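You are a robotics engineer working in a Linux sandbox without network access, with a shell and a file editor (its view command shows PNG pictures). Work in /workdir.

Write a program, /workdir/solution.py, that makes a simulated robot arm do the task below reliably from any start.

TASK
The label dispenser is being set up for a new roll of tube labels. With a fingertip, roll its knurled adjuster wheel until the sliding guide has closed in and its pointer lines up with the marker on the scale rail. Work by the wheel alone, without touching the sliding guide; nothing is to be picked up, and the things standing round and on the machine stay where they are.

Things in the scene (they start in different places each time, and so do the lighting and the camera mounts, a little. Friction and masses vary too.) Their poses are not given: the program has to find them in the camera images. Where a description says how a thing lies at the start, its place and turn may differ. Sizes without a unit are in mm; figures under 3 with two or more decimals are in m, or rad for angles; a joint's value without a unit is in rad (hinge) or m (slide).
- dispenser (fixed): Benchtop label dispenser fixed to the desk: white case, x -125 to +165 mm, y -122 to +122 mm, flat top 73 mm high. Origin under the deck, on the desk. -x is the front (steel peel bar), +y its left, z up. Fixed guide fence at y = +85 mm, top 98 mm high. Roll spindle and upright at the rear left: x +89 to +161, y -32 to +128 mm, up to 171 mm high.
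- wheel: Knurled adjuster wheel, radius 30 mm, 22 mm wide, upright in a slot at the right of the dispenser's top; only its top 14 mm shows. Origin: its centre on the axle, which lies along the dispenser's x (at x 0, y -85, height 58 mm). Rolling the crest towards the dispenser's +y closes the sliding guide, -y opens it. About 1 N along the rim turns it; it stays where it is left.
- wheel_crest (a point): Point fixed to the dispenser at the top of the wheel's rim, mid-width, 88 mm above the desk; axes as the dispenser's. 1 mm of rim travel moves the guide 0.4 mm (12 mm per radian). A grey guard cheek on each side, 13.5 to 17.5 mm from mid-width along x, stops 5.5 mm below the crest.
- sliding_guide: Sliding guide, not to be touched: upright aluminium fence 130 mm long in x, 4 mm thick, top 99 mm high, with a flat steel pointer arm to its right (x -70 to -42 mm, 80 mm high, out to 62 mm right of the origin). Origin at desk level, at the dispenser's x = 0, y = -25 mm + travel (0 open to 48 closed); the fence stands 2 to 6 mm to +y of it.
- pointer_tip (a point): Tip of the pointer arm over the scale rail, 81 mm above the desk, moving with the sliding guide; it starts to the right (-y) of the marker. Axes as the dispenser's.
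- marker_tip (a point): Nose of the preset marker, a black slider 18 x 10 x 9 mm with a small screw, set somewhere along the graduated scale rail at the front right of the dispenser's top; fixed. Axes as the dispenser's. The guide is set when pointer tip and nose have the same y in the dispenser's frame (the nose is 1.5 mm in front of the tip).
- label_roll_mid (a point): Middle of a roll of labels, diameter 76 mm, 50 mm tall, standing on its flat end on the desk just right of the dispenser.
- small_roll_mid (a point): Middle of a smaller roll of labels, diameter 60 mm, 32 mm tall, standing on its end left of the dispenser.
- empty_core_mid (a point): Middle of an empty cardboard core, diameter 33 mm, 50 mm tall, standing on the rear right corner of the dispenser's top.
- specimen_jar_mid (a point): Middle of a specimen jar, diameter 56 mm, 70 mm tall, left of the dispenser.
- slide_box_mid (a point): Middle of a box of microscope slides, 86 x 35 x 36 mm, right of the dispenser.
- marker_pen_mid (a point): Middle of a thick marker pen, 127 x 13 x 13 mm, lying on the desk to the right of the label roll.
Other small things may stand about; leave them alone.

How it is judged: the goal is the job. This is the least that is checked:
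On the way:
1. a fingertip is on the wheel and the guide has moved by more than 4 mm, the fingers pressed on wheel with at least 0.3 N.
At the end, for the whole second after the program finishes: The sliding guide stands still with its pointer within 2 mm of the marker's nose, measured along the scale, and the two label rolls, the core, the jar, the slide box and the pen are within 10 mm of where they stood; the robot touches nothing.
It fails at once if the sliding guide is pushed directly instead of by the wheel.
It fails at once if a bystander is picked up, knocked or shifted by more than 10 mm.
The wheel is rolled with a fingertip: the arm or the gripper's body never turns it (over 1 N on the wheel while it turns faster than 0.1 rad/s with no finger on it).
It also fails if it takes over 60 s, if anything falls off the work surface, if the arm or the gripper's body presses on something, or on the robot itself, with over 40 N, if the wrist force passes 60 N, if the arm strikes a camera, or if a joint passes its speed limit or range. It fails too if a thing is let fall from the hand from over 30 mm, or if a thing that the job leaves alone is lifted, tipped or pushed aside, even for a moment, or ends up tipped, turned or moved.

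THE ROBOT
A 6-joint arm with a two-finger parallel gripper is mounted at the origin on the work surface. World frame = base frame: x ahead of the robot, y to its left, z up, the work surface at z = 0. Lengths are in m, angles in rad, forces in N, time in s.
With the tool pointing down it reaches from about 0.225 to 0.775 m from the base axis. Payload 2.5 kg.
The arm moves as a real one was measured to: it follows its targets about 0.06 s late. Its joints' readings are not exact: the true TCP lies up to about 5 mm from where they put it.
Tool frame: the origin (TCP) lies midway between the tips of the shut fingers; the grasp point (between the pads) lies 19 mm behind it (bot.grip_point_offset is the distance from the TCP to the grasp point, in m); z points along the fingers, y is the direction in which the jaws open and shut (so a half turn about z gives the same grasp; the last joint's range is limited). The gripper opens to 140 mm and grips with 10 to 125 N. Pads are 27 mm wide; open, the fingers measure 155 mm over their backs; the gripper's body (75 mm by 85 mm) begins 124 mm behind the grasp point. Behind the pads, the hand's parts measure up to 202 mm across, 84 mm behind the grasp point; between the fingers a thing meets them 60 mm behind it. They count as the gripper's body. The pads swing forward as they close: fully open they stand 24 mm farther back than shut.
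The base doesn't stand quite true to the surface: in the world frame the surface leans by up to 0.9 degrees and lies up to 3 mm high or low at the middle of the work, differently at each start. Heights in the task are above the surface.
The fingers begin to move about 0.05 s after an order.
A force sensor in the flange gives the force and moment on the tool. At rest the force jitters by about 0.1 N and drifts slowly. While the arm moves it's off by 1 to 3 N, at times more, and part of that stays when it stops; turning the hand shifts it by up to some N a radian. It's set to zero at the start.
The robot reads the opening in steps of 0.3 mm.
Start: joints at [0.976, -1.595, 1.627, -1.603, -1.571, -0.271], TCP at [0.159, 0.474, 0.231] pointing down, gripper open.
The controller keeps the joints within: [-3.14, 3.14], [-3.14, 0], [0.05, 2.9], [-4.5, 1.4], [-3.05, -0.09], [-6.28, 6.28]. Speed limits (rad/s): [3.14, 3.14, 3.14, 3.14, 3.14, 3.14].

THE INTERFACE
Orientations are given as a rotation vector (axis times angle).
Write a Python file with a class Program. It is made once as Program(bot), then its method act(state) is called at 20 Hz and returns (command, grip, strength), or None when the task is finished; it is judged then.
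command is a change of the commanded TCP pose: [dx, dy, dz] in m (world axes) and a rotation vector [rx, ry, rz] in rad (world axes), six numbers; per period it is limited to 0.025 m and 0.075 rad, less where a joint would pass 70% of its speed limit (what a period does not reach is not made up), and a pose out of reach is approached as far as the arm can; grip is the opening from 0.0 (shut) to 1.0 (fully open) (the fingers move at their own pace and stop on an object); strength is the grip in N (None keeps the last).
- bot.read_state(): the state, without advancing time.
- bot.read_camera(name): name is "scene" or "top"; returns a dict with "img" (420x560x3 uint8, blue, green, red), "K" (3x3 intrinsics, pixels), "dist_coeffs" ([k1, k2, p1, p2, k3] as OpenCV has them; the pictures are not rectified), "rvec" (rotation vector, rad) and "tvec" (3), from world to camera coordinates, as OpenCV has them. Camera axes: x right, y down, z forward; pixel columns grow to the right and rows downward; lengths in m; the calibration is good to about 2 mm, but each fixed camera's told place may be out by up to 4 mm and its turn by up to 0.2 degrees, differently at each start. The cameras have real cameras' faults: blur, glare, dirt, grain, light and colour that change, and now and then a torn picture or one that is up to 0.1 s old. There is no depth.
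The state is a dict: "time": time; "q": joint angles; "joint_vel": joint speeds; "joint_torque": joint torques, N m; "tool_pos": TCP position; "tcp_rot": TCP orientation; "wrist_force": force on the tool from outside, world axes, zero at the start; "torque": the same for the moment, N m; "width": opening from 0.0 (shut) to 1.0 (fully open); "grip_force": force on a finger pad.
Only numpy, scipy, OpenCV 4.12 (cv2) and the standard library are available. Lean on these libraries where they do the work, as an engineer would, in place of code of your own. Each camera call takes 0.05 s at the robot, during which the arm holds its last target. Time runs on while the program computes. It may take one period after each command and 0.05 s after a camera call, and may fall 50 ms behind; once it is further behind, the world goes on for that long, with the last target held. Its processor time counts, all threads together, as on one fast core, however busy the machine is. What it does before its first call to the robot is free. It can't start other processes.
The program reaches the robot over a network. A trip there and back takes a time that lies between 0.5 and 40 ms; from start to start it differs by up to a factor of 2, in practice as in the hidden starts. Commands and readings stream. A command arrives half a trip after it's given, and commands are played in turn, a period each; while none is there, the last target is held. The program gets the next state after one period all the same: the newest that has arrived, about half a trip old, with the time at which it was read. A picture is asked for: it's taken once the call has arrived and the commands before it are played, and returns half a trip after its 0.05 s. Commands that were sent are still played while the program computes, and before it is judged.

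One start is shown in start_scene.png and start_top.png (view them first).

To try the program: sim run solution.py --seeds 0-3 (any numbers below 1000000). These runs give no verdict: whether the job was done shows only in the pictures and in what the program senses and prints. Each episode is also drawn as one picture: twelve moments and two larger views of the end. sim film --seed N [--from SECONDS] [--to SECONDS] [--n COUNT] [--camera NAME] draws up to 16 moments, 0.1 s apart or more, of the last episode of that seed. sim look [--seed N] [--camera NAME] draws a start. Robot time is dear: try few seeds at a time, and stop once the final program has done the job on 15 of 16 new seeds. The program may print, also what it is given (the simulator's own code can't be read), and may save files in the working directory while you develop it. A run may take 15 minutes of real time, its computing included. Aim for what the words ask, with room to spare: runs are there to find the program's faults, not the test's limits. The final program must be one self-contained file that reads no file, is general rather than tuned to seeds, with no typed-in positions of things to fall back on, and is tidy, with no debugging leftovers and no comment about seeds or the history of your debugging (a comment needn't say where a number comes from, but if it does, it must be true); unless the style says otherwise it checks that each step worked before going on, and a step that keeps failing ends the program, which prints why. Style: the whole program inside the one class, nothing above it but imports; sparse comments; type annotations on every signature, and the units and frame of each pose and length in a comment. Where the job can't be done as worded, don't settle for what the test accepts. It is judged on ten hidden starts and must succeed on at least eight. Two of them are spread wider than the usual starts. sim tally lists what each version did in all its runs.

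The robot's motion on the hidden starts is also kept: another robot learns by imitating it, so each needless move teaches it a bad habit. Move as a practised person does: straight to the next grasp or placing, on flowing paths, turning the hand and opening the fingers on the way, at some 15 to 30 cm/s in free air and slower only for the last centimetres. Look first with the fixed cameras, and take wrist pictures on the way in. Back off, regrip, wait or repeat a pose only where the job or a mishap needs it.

View /workdir/start_scene.png

View /workdir/start_top.png

```bash
cd /workdir; ls -la; sim --help; sim run --help; sim look --help; sim film --help; nproc; python3 -c "import matplotlib; print(matplotlib.__version__)"
```

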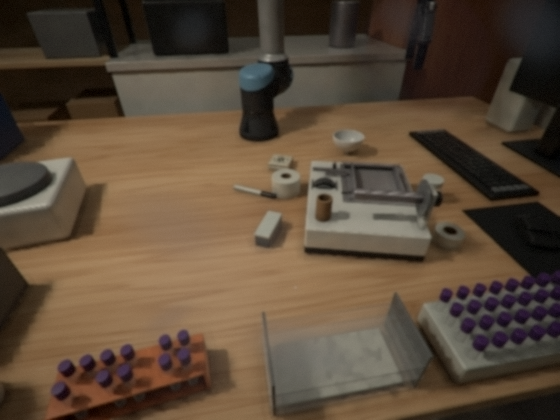

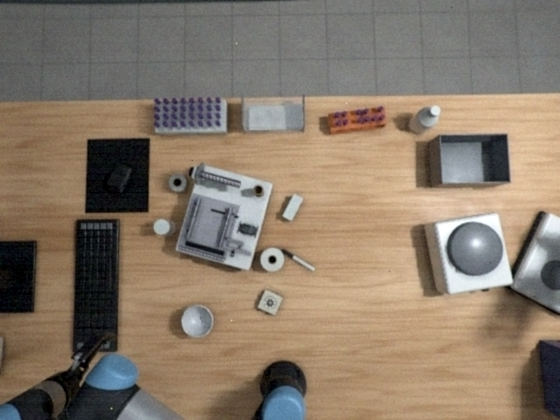

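```text
total 628
drwxr-xr-x  3 agent agent   4096 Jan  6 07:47 .
drwxr-xr-x 23 root  root    4096 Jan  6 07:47 ..
drwxr-xr-x  2 agent agent   4096 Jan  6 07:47 pics
-rw-r--r--  1 agent agent 292317 Jan  1  1970 start_scene.png
-rw-r--r--  1 agent agent 332033 Jan  1  1970 start_top.png
usage: sim [-h] {run,look,film,tally} ...

positional arguments:
  {run,look,film,tally}

options:
  -h, --help            show this help message and exit
usage: sim run [-h] [--seeds SEEDS] [--film] program

positional arguments:
  program

options:
  -h, --help     show this help message and exit
  --seeds SEEDS
  --film
usage: sim look [-h] [--seed SEED] [--camera CAMERA]

options:
  -h, --help       show this help message and exit
  --seed SEED
  --camera CAMERA
usage: sim film [-h] [--seed SEED] [--from START] [--to STOP] [--n N]
                [--camera CAMERA]

options:
  -h, --help       show this help message and exit
  --seed SEED
  --from START
  --to STOP
  --n N
  --camera CAMERA
4
Traceback (most recent call last):
  File "<string>", line 1, in <module>
    import matplotlib; print(matplotlib.__version__)
    ^^^^^^^^^^^^^^^^^
ModuleNotFoundError: No module named 'matplotlib'
```

```bash
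cd /workdir; mkdir -p data; cat > cap.py <<'E'
import numpy as np, pickle, time, os
class Program:
    def __init__(s, bot):
        s.bot=bot
        d={'top':[], 'scene':[]}
        for i in range(10):
            for n in d: d[n].append(bot.read_camera(n))
        d['state']=bot.read_state()
        k=len(os.listdir('/workdir/data'))
        pickle.dump(d,open('/workdir/data/c%02d.pkl'%k,'wb'))
        for n in ('top','scene'):
            c=d[n][0]; print(k,n,{a:np.round(b,4).tolist() for a,b in c.items() if a!='img'})
        print(d['state'])
    def act(s,st): return None
E
time sim run cap.py --seeds 0-7; ls data pics
```

```text
seed 0: ran (2.82 s)
  peaks (forces smoothed over 0.04 s; joint_speed as a share of its limit): {'wrist_N': 0.02, 'joint_speed': 0.0}
  printed:
    3 top {'K': [[370.055, 0.0, 279.5], [0.0, 370.055, 209.5], [0.0, 0.0, 1.0]], 'dist_coeffs': [-0.05, 0.06, 0.0, 0.0, 0.0], 'rvec': [2.1559, -2.1694, 0.1116], 'tvec': [-0.0083, 0.5793, 1.1649]}
    3 scene {'K': [[307.7667, 0.0, 283.56], [0.0, 307.7667, 205.7433], [0.0, 0.0, 1.0]], 'dist_coeffs': [0.0, 0.0, 0.0, 0.0, 0.0], 'rvec': [1.7693, 1.463, -0.7383], 'tvec': [-0.112, -0.2575, 1.1731]}
    {'time': 1.5083, 'q': array([ 0.975708, -1.5945  ,  1.627212, -1.603512, -1.570812, -0.271284]), 'joint_vel': array([-0.00128219, -0.0018496 , -0.00465058,  0.00493805, -0.00128978,
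           -0.00017069]), 'joint_torque': array([  0.04183178, -22.91247921, -23.69710083,  -2.6242016 ,
             0.02729061,   0.06509388]), 'tool_pos': array([0.15908183, 0.4740255 , 0.23119416]), 'tcp_rot': array([2.55046654e+00, 1.83429560e+00, 1.39086757e-05]), 'wrist_force': array([ 0.29629569,  0.01981331, -0.0381312 ]), 'torque': array([-0.00819612, -0.00333902, -0.00035791]), 'grip_force': 0.0, 'width': 1.0001}
seed 1: ran (2.68 s)
  peaks (forces smoothed over 0.04 s; joint_speed as a share of its limit): {'wrist_N': 0.03, 'joint_speed': 0.0}
  printed:
    2 top {'K': [[370.055, 0.0, 279.5], [0.0, 370.055, 209.5], [0.0, 0.0, 1.0]], 'dist_coeffs': [-0.05, 0.06, 0.0, 0.0, 0.0], 'rvec': [2.1451, -2.1889, 0.1154], 'tvec': [0.0125, 0.5779, 1.1878]}
    2 scene {'K': [[307.7667, 0.0, 283.56], [0.0, 307.7667, 205.7433], [0.0, 0.0, 1.0]], 'dist_coeffs': [0.0, 0.0, 0.0, 0.0, 0.0], 'rvec': [1.7604, 1.3728, -0.7541], 'tvec': [-0.1504, -0.2269, 1.1664]}
    {'time': 1.3667, 'q': array([ 0.975708, -1.5945  ,  1.6272  , -1.6035  , -1.570788, -0.271296]), 'joint_vel': array([-4.36658430e-03, -1.99770552e-03,  1.65306563e-05,  2.52195546e-03,
           -2.83779213e-04, -1.25247211e-03]), 'joint_torque': array([-3.20424486e-01, -2.24755765e+01, -2.36126119e+01, -2.58127415e+00,
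            8.55613467e-03,  3.97028640e-02]), 'tool_pos': array([0.15907508, 0.47403025, 0.23119886]), 'tcp_rot': array([-2.55045907e+00, -1.83431345e+00, -9.03572392e-07]), 'wrist_force': array([-0.32027501, -0.07952527,  0.14550739]), 'torque': array([ 0.00204277, -0.01414266, -0.00103962]), 'grip_force': 0.0, 'width': 1.0001}
seed 2: ran (2.77 s)
  peaks (forces smoothed over 0.04 s; joint_speed as a share of its limit): {'wrist_N': 0.02, 'joint_speed': 0.0}
  printed:
    1 top {'K': [[370.055, 0.0, 279.5], [0.0, 370.055, 209.5], [0.0, 0.0, 1.0]], 'dist_coeffs': [-0.05, 0.06, 0.0, 0.0, 0.0], 'rvec': [2.1862, -2.152, 0.1426], 'tvec': [-0.0206, 0.5805, 1.184]}
    1 scene {'K': [[307.7667, 0.0, 283.56], [0.0, 307.7667, 205.7433], [0.0, 0.0, 1.0]], 'dist_coeffs': [0.0, 0.0, 0.0, 0.0, 0.0], 'rvec': [1.7628, 1.4707, -0.777], 'tvec': [-0.0861, -0.2661, 1.185]}
    {'time': 1.4583, 'q': array([ 0.975696, -1.5945  ,  1.627212, -1.6035  , -1.5708  , -0.271308]), 'joint_vel': array([-0.00073852, -0.00130651, -0.00140011, -0.00169262,  0.00062563,
           -0.0015403 ]), 'joint_torque': array([  0.10449149, -23.18443427, -23.6965116 ,  -2.60806368,
             0.0352641 ,   0.04903721]), 'tool_pos': array([0.15908179, 0.47402248, 0.23119296]), 'tcp_rot': array([ 2.55046132e+00,  1.83431506e+00, -1.02864637e-05]), 'wrist_force': array([ 0.4700914 , -0.00399574,  0.06105132]), 'torque': array([-0.0031747 , -0.00648923,  0.00209454]), 'grip_force': 0.0, 'width': 1.0001}
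seed 3: ran (2.69 s)
  peaks (forces smoothed over 0.04 s; joint_speed as a share of its limit): {'wrist_N': 0.03, 'joint_speed': 0.0}
  printed:
    0 top {'K': [[370.055, 0.0, 279.5], [0.0, 370.055, 209.5], [0.0, 0.0, 1.0]], 'dist_coeffs': [-0.05, 0.06, 0.0, 0.0, 0.0], 'rvec': [2.1885, -2.1392, 0.0912], 'tvec': [0.0033, 0.5582, 1.192]}
    0 scene {'K': [[307.7667, 0.0, 283.56], [0.0, 307.7667, 205.7433], [0.0, 0.0, 1.0]], 'dist_coeffs': [0.0, 0.0, 0.0, 0.0, 0.0], 'rvec': [1.7806, 1.4583, -0.7458], 'tvec': [-0.1037, -0.2734, 1.1791]}
    {'time': 1.3833, 'q': array([ 0.975696, -1.5945  ,  1.6272  , -1.6035  , -1.5708  , -0.27132 ]), 'joint_vel': array([-0.00140263,  0.00173555, -0.00186028,  0.00053527, -0.00225845,
           -0.00069096]), 'joint_torque': array([  0.37211611, -23.24089675, -23.64390086,  -2.60803743,
             0.17251081,   0.05616251]), 'tool_pos': array([0.15908419, 0.47402603, 0.23119886]), 'tcp_rot': array([2.55045367e+00, 1.83433278e+00, 7.40602496e-06]), 'wrist_force': array([ 0.04167388, -0.10722059, -0.05491468]), 'torque': array([-0.00800252,  0.01342446, -0.00262651]), 'grip_force': 0.0, 'width': 1.0001}
seed 4: ran (2.93 s)
  peaks (forces smoothed over 0.04 s; joint_speed as a share of its limit): {'wrist_N': 0.02, 'joint_speed': 0.0}
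  printed:
    4 top {'K': [[370.055, 0.0, 279.5], [0.0, 370.055, 209.5], [0.0, 0.0, 1.0]], 'dist_coeffs': [-0.05, 0.06, 0.0, 0.0, 0.0], 'rvec': [2.1711, -2.1441, 0.1083], 'tvec': [0.0006, 0.5829, 1.1914]}
    4 scene {'K': [[307.7667, 0.0, 283.56], [0.0, 307.7667, 205.7433], [0.0, 0.0, 1.0]], 'dist_coeffs': [0.0, 0.0, 0.0, 0.0, 0.0], 'rvec': [1.7457, 1.419, -0.794], 'tvec': [-0.127, -0.2127, 1.1914]}
    {'time': 1.6167, 'q': array([ 0.975708, -1.594488,  1.627212, -1.6035  , -1.5708  , -0.271296]), 'joint_vel': array([ 0.00123932, -0.00036528, -0.00196138,  0.0035212 , -0.00053372,
           -0.00102947]), 'joint_torque': array([-3.03289142e-01, -2.24774110e+01, -2.36905579e+01, -2.65715552e+00,
            1.41480672e-02,  2.05129124e-02]), 'tool_pos': array([0.15907656, 0.47402507, 0.23118718]), 'tcp_rot': array([ 2.55045796e+00,  1.83431265e+00, -2.79787291e-05]), 'wrist_force': array([-0.2439268 , -0.14881919, -0.03453133]), 'torque': array([ 0.00491062,  0.00712085, -0.00376235]), 'grip_force': 0.0, 'width': 1.0001}
seed 5: ran (2.67 s)
  peaks (forces smoothed over 0.04 s; joint_speed as a share of its limit): {'wrist_N': 0.02, 'joint_speed': 0.0}
  printed:
    5 top {'K': [[370.055, 0.0, 279.5], [0.0, 370.055, 209.5], [0.0, 0.0, 1.0]], 'dist_coeffs': [-0.05, 0.06, 0.0, 0.0, 0.0], 'rvec': [2.1546, -2.1863, 0.1183], 'tvec': [-0.0006, 0.5682, 1.179]}
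    5 scene {'K': [[307.7667, 0.0, 283.56], [0.0, 307.7667, 205.7433], [0.0, 0.0, 1.0]], 'dist_coeffs': [0.0, 0.0, 0.0, 0.0, 0.0], 'rvec': [1.7466, 1.4431, -0.7296], 'tvec': [-0.1175, -0.2498, 1.1739]}
    {'time': 1.3583, 'q': array([ 0.975696, -1.5945  ,  1.6272  , -1.603488, -1.5708  , -0.271296]), 'joint_vel': array([ 1.09000488e-03, -3.72718524e-04, -1.27699108e-03, -2.04800680e-03,
           -6.68417158e-04, -6.02198042e-05]), 'joint_torque': array([  0.04525891, -23.22441904, -23.65161584,  -2.59250349,
            -0.04341234,   0.02546304]), 'tool_pos': array([0.15908188, 0.47402261, 0.23119766]), 'tcp_rot': array([ 2.55047232e+00,  1.83429976e+00, -1.02864041e-05]), 'wrist_force': array([-0.15603516, -0.01051233, -0.19651883]), 'torque': array([-0.00112181,  0.00450875,  0.00272339]), 'grip_force': 0.0, 'width': 1.0001}
seed 6: ran (2.91 s)
  peaks (forces smoothed over 0.04 s; joint_speed as a share of its limit): {'wrist_N': 0.03, 'joint_speed': 0.0}
  printed:
    7 top {'K': [[370.055, 0.0, 279.5], [0.0, 370.055, 209.5], [0.0, 0.0, 1.0]], 'dist_coeffs': [-0.05, 0.06, 0.0, 0.0, 0.0], 'rvec': [2.1921, -2.1661, 0.0872], 'tvec': [-0.0203, 0.5827, 1.1931]}
    7 scene {'K': [[307.7667, 0.0, 283.56], [0.0, 307.7667, 205.7433], [0.0, 0.0, 1.0]], 'dist_coeffs': [0.0, 0.0, 0.0, 0.0, 0.0], 'rvec': [1.7754, 1.4125, -0.7469], 'tvec': [-0.1398, -0.2382, 1.1754]}
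    {'time': 1.5917, 'q': array([ 0.975696, -1.5945  ,  1.627188, -1.6035  , -1.5708  , -0.271308]), 'joint_vel': array([-0.001447  , -0.00111638, -0.00030203, -0.00254334, -0.0024843 ,
            0.00065876]), 'joint_torque': array([ -0.26310366, -22.53482366, -23.67717065,  -2.65987784,
            -0.04426452,  -0.07014041]), 'tool_pos': array([0.15908659, 0.47402957, 0.23120476]), 'tcp_rot': array([-2.55046486e+00, -1.83431761e+00, -2.50985700e-05]), 'wrist_force': array([0.00077735, 0.15037021, 0.24920271]), 'torque': array([ 0.00477738, -0.00030491, -0.00046328]), 'grip_force': 0.0, 'width': 1.0001}
seed 7: ran (2.83 s)
  peaks (forces smoothed over 0.04 s; joint_speed as a share of its limit): {'wrist_N': 0.03, 'joint_speed': 0.0}
  printed:
    6 top {'K': [[370.055, 0.0, 279.5], [0.0, 370.055, 209.5], [0.0, 0.0, 1.0]], 'dist_coeffs': [-0.05, 0.06, 0.0, 0.0, 0.0], 'rvec': [2.1721, -2.1135, 0.1075], 'tvec': [-0.003, 0.5741, 1.1615]}
    6 scene {'K': [[307.7667, 0.0, 283.56], [0.0, 307.7667, 205.7433], [0.0, 0.0, 1.0]], 'dist_coeffs': [0.0, 0.0, 0.0, 0.0, 0.0], 'rvec': [1.7802, 1.4078, -0.7614], 'tvec': [-0.1151, -0.2469, 1.1552]}
    {'time': 1.5167, 'q': array([ 0.975696, -1.5945  ,  1.627212, -1.6035  , -1.5708  , -0.271308]), 'joint_vel': array([ 0.00215697,  0.00230594, -0.00306427,  0.00328495, -0.00298907,
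            0.00174555]), 'joint_torque': array([ 2.08066802e-01, -2.33186171e+01, -2.36411431e+01, -2.66846920e+00,
           -1.91230815e-02, -1.10418331e-02]), 'tool_pos': array([0.15908179, 0.47402248, 0.23119296]), 'tcp_rot': array([ 2.55046132e+00,  1.83431506e+00, -1.02864637e-05]), 'wrist_force': array([0.24598763, 0.31882995, 0.21245393]), 'torque': array([-0.00102599,  0.00492943,  0.00402948]), 'grip_force': 0.0, 'width': 1.0001}
8 run
data:
c00.pkl
c01.pkl
c02.pkl
c03.pkl
c04.pkl
c05.pkl
c06.pkl
c07.pkl

pics:

real	0m37.319s
user	0m0.018s
sys	0m0.018s
```

```bash
cd /workdir; cat > v1.py <<'E'
import numpy as np,cv2,pickle
for name,c,r in (('top',(0.55,0.1,0.08),90),('scene',(0.55,0.1,0.08),110)):
    T=[]
    for k in range(8):
        d=pickle.load(open('data/c%02d.pkl'%k,'rb'))
        cam=d[name][0]
        im=np.mean([f['img'] for f in d[name]],0).astype(np.uint8)
        p=cv2.projectPoints(np.array([c]),cam['rvec'],cam['tvec'],cam['K'],cam['dist_coeffs'])[0].ravel().astype(int)
        if k==0: print(-cv2.Rodrigues(cam['rvec'])[0].T@cam['tvec'])
        T.append(cv2.resize(im[p[1]-r:p[1]+r,p[0]-r:p[0]+r],(480,480),interpolation=cv2.INTER_CUBIC))
    cv2.imwrite('o_%s.png'%name,np.vstack([np.hstack(T[:4]),np.hstack(T[4:])]))
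E
python3 v1.py
```

View /workdir/o_top.png

View /workdir/o_scene.png

```text
[ 0.43819987 -0.00281373  1.24117112]
[ 1.1151181  -0.11975491  0.466843  ]
```

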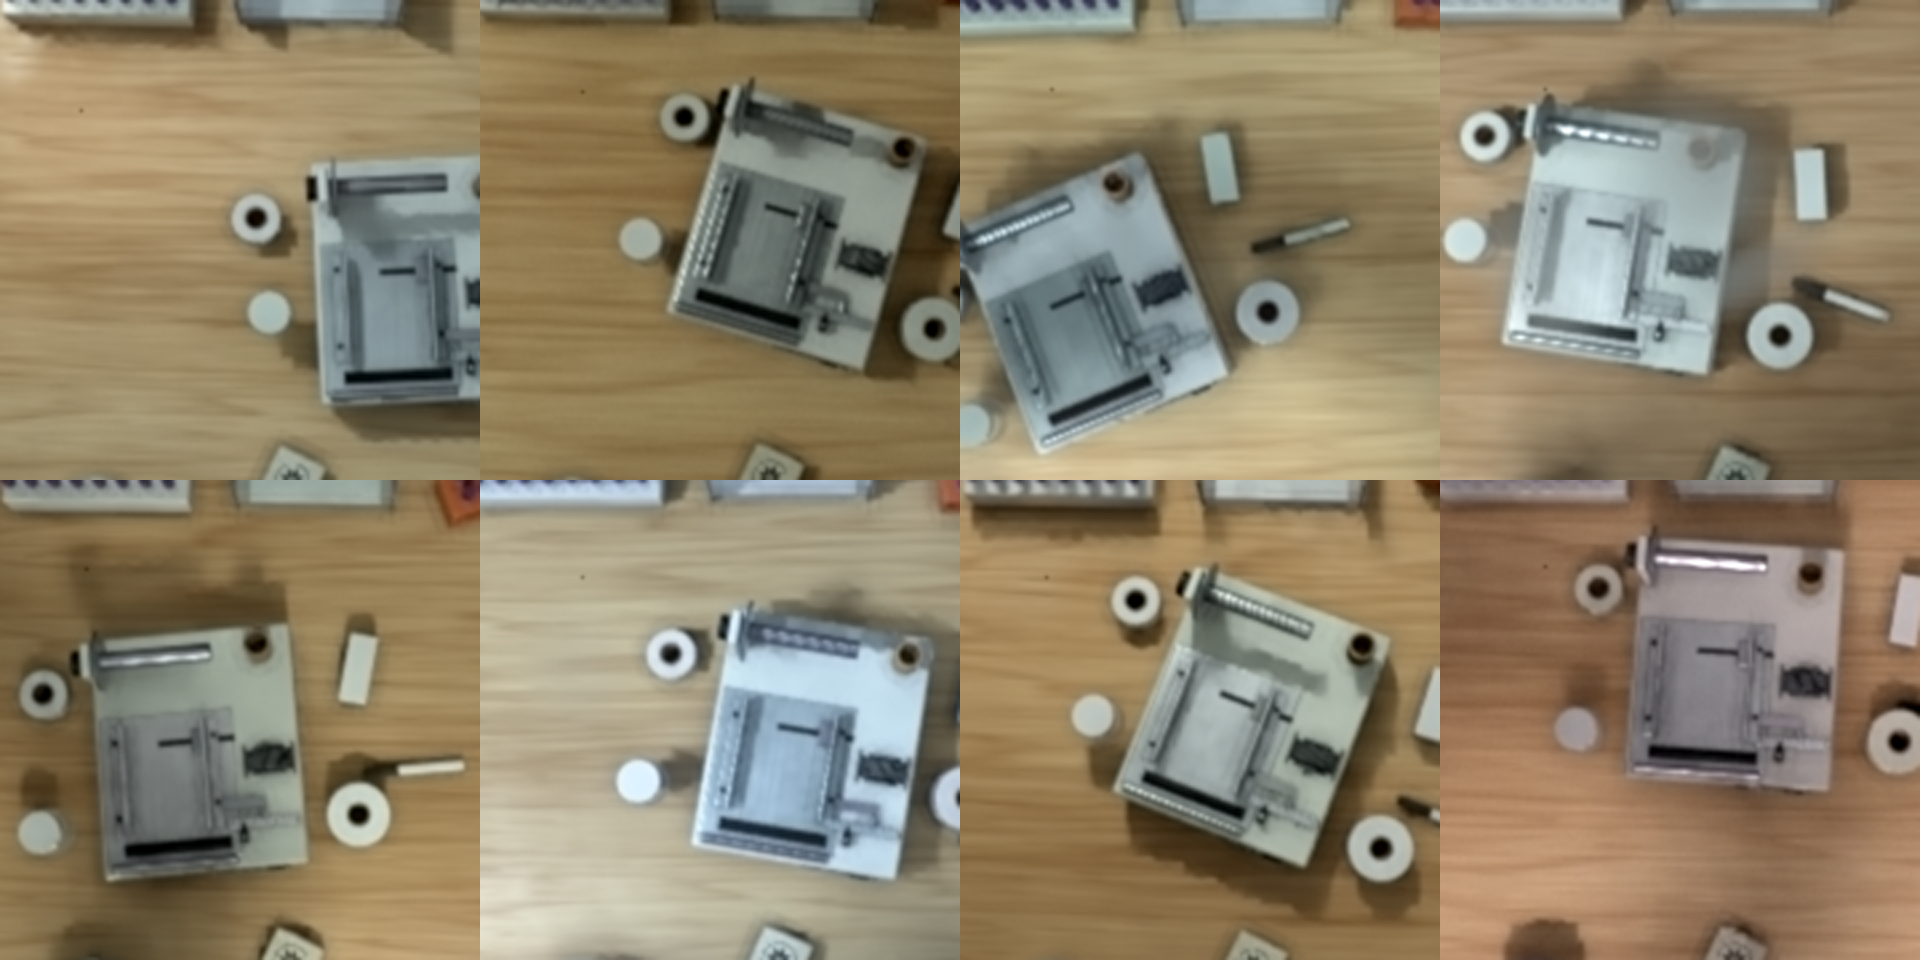

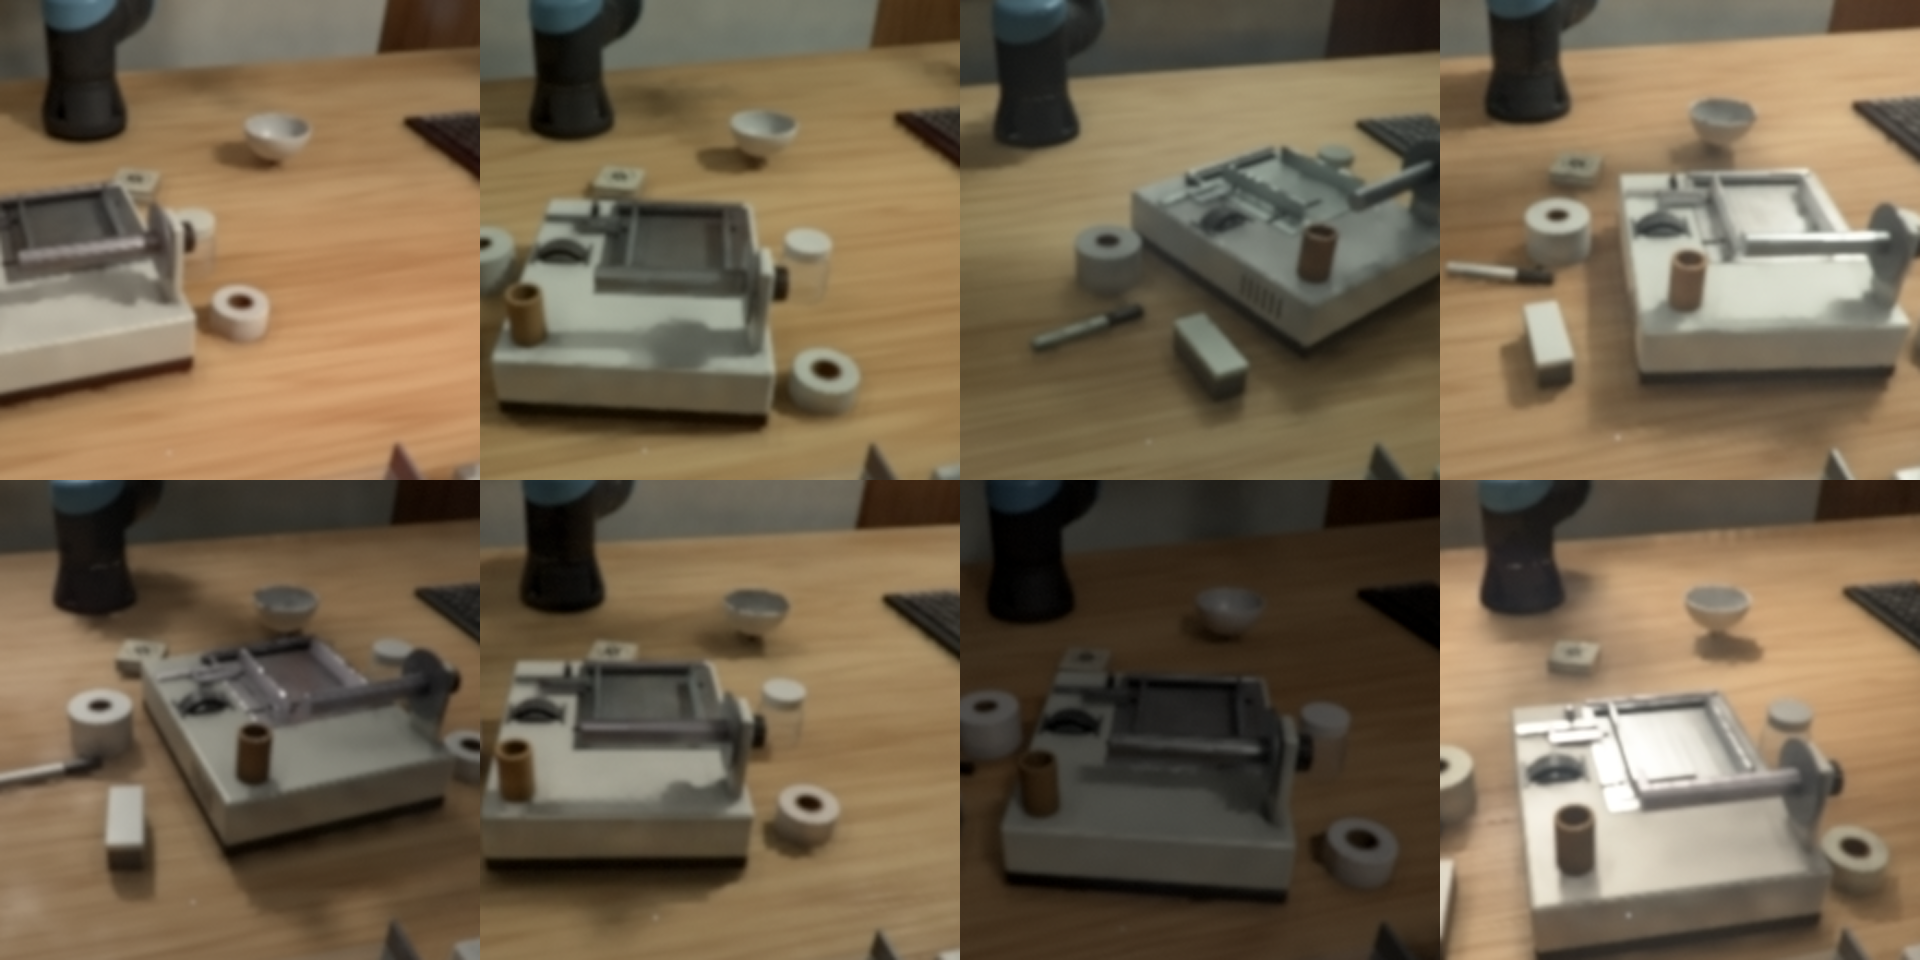

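```bash
cd /workdir; sim look --seed 1; sim look --seed 1 --camera top; sim look --seed 1 --camera foo; sim film --seed 1 --n 2; ls -la pics . ; python3 -c "
import cv2,glob
for f in glob.glob('pics/*')+glob.glob('*.png'): print(f,cv2.imread(f).shape)"
```

```text
picture: /workdir/pics/look_1.png
picture: /workdir/pics/look_2.png
picture: /workdir/pics/part_0_1.png
.:
total 3836
drwxr-xr-x  4 agent agent    4096 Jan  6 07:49 .
drwxr-xr-x 23 root  root     4096 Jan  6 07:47 ..
-rw-r--r--  1 agent agent     539 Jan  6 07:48 cap.py
drwxr-xr-x  2 agent agent    4096 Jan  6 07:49 data
-rw-r--r--  1 agent agent 1578926 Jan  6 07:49 o_scene.png
-rw-r--r--  1 agent agent 1690958 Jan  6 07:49 o_top.png
drwxr-xr-x  2 agent agent    4096 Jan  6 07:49 pics
-rw-r--r--  1 agent agent  292317 Jan  1  1970 start_scene.png
-rw-r--r--  1 agent agent  332033 Jan  1  1970 start_top.png
-rw-r--r--  1 agent agent     650 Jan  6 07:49 v1.py

pics:
total 964
drwxr-xr-x 2 agent agent   4096 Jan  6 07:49 .
drwxr-xr-x 4 agent agent   4096 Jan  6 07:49 ..
-rw-r--r-- 1 agent agent 294813 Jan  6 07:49 look_1.png
-rw-r--r-- 1 agent agent 263257 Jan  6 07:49 look_2.png
-rw-r--r-- 1 agent agent 416105 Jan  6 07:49 part_0_1.png
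pics/part_0_1.png (450, 1200, 3)
pics/look_1.png (420, 560, 3)
pics/look_2.png (420, 560, 3)
start_scene.png (420, 560, 3)
o_scene.png (960, 1920, 3)
o_top.png (960, 1920, 3)
start_top.png (420, 560, 3)
refused: cameras: scene, top
```

View /workdir/pics/part_0_1.png

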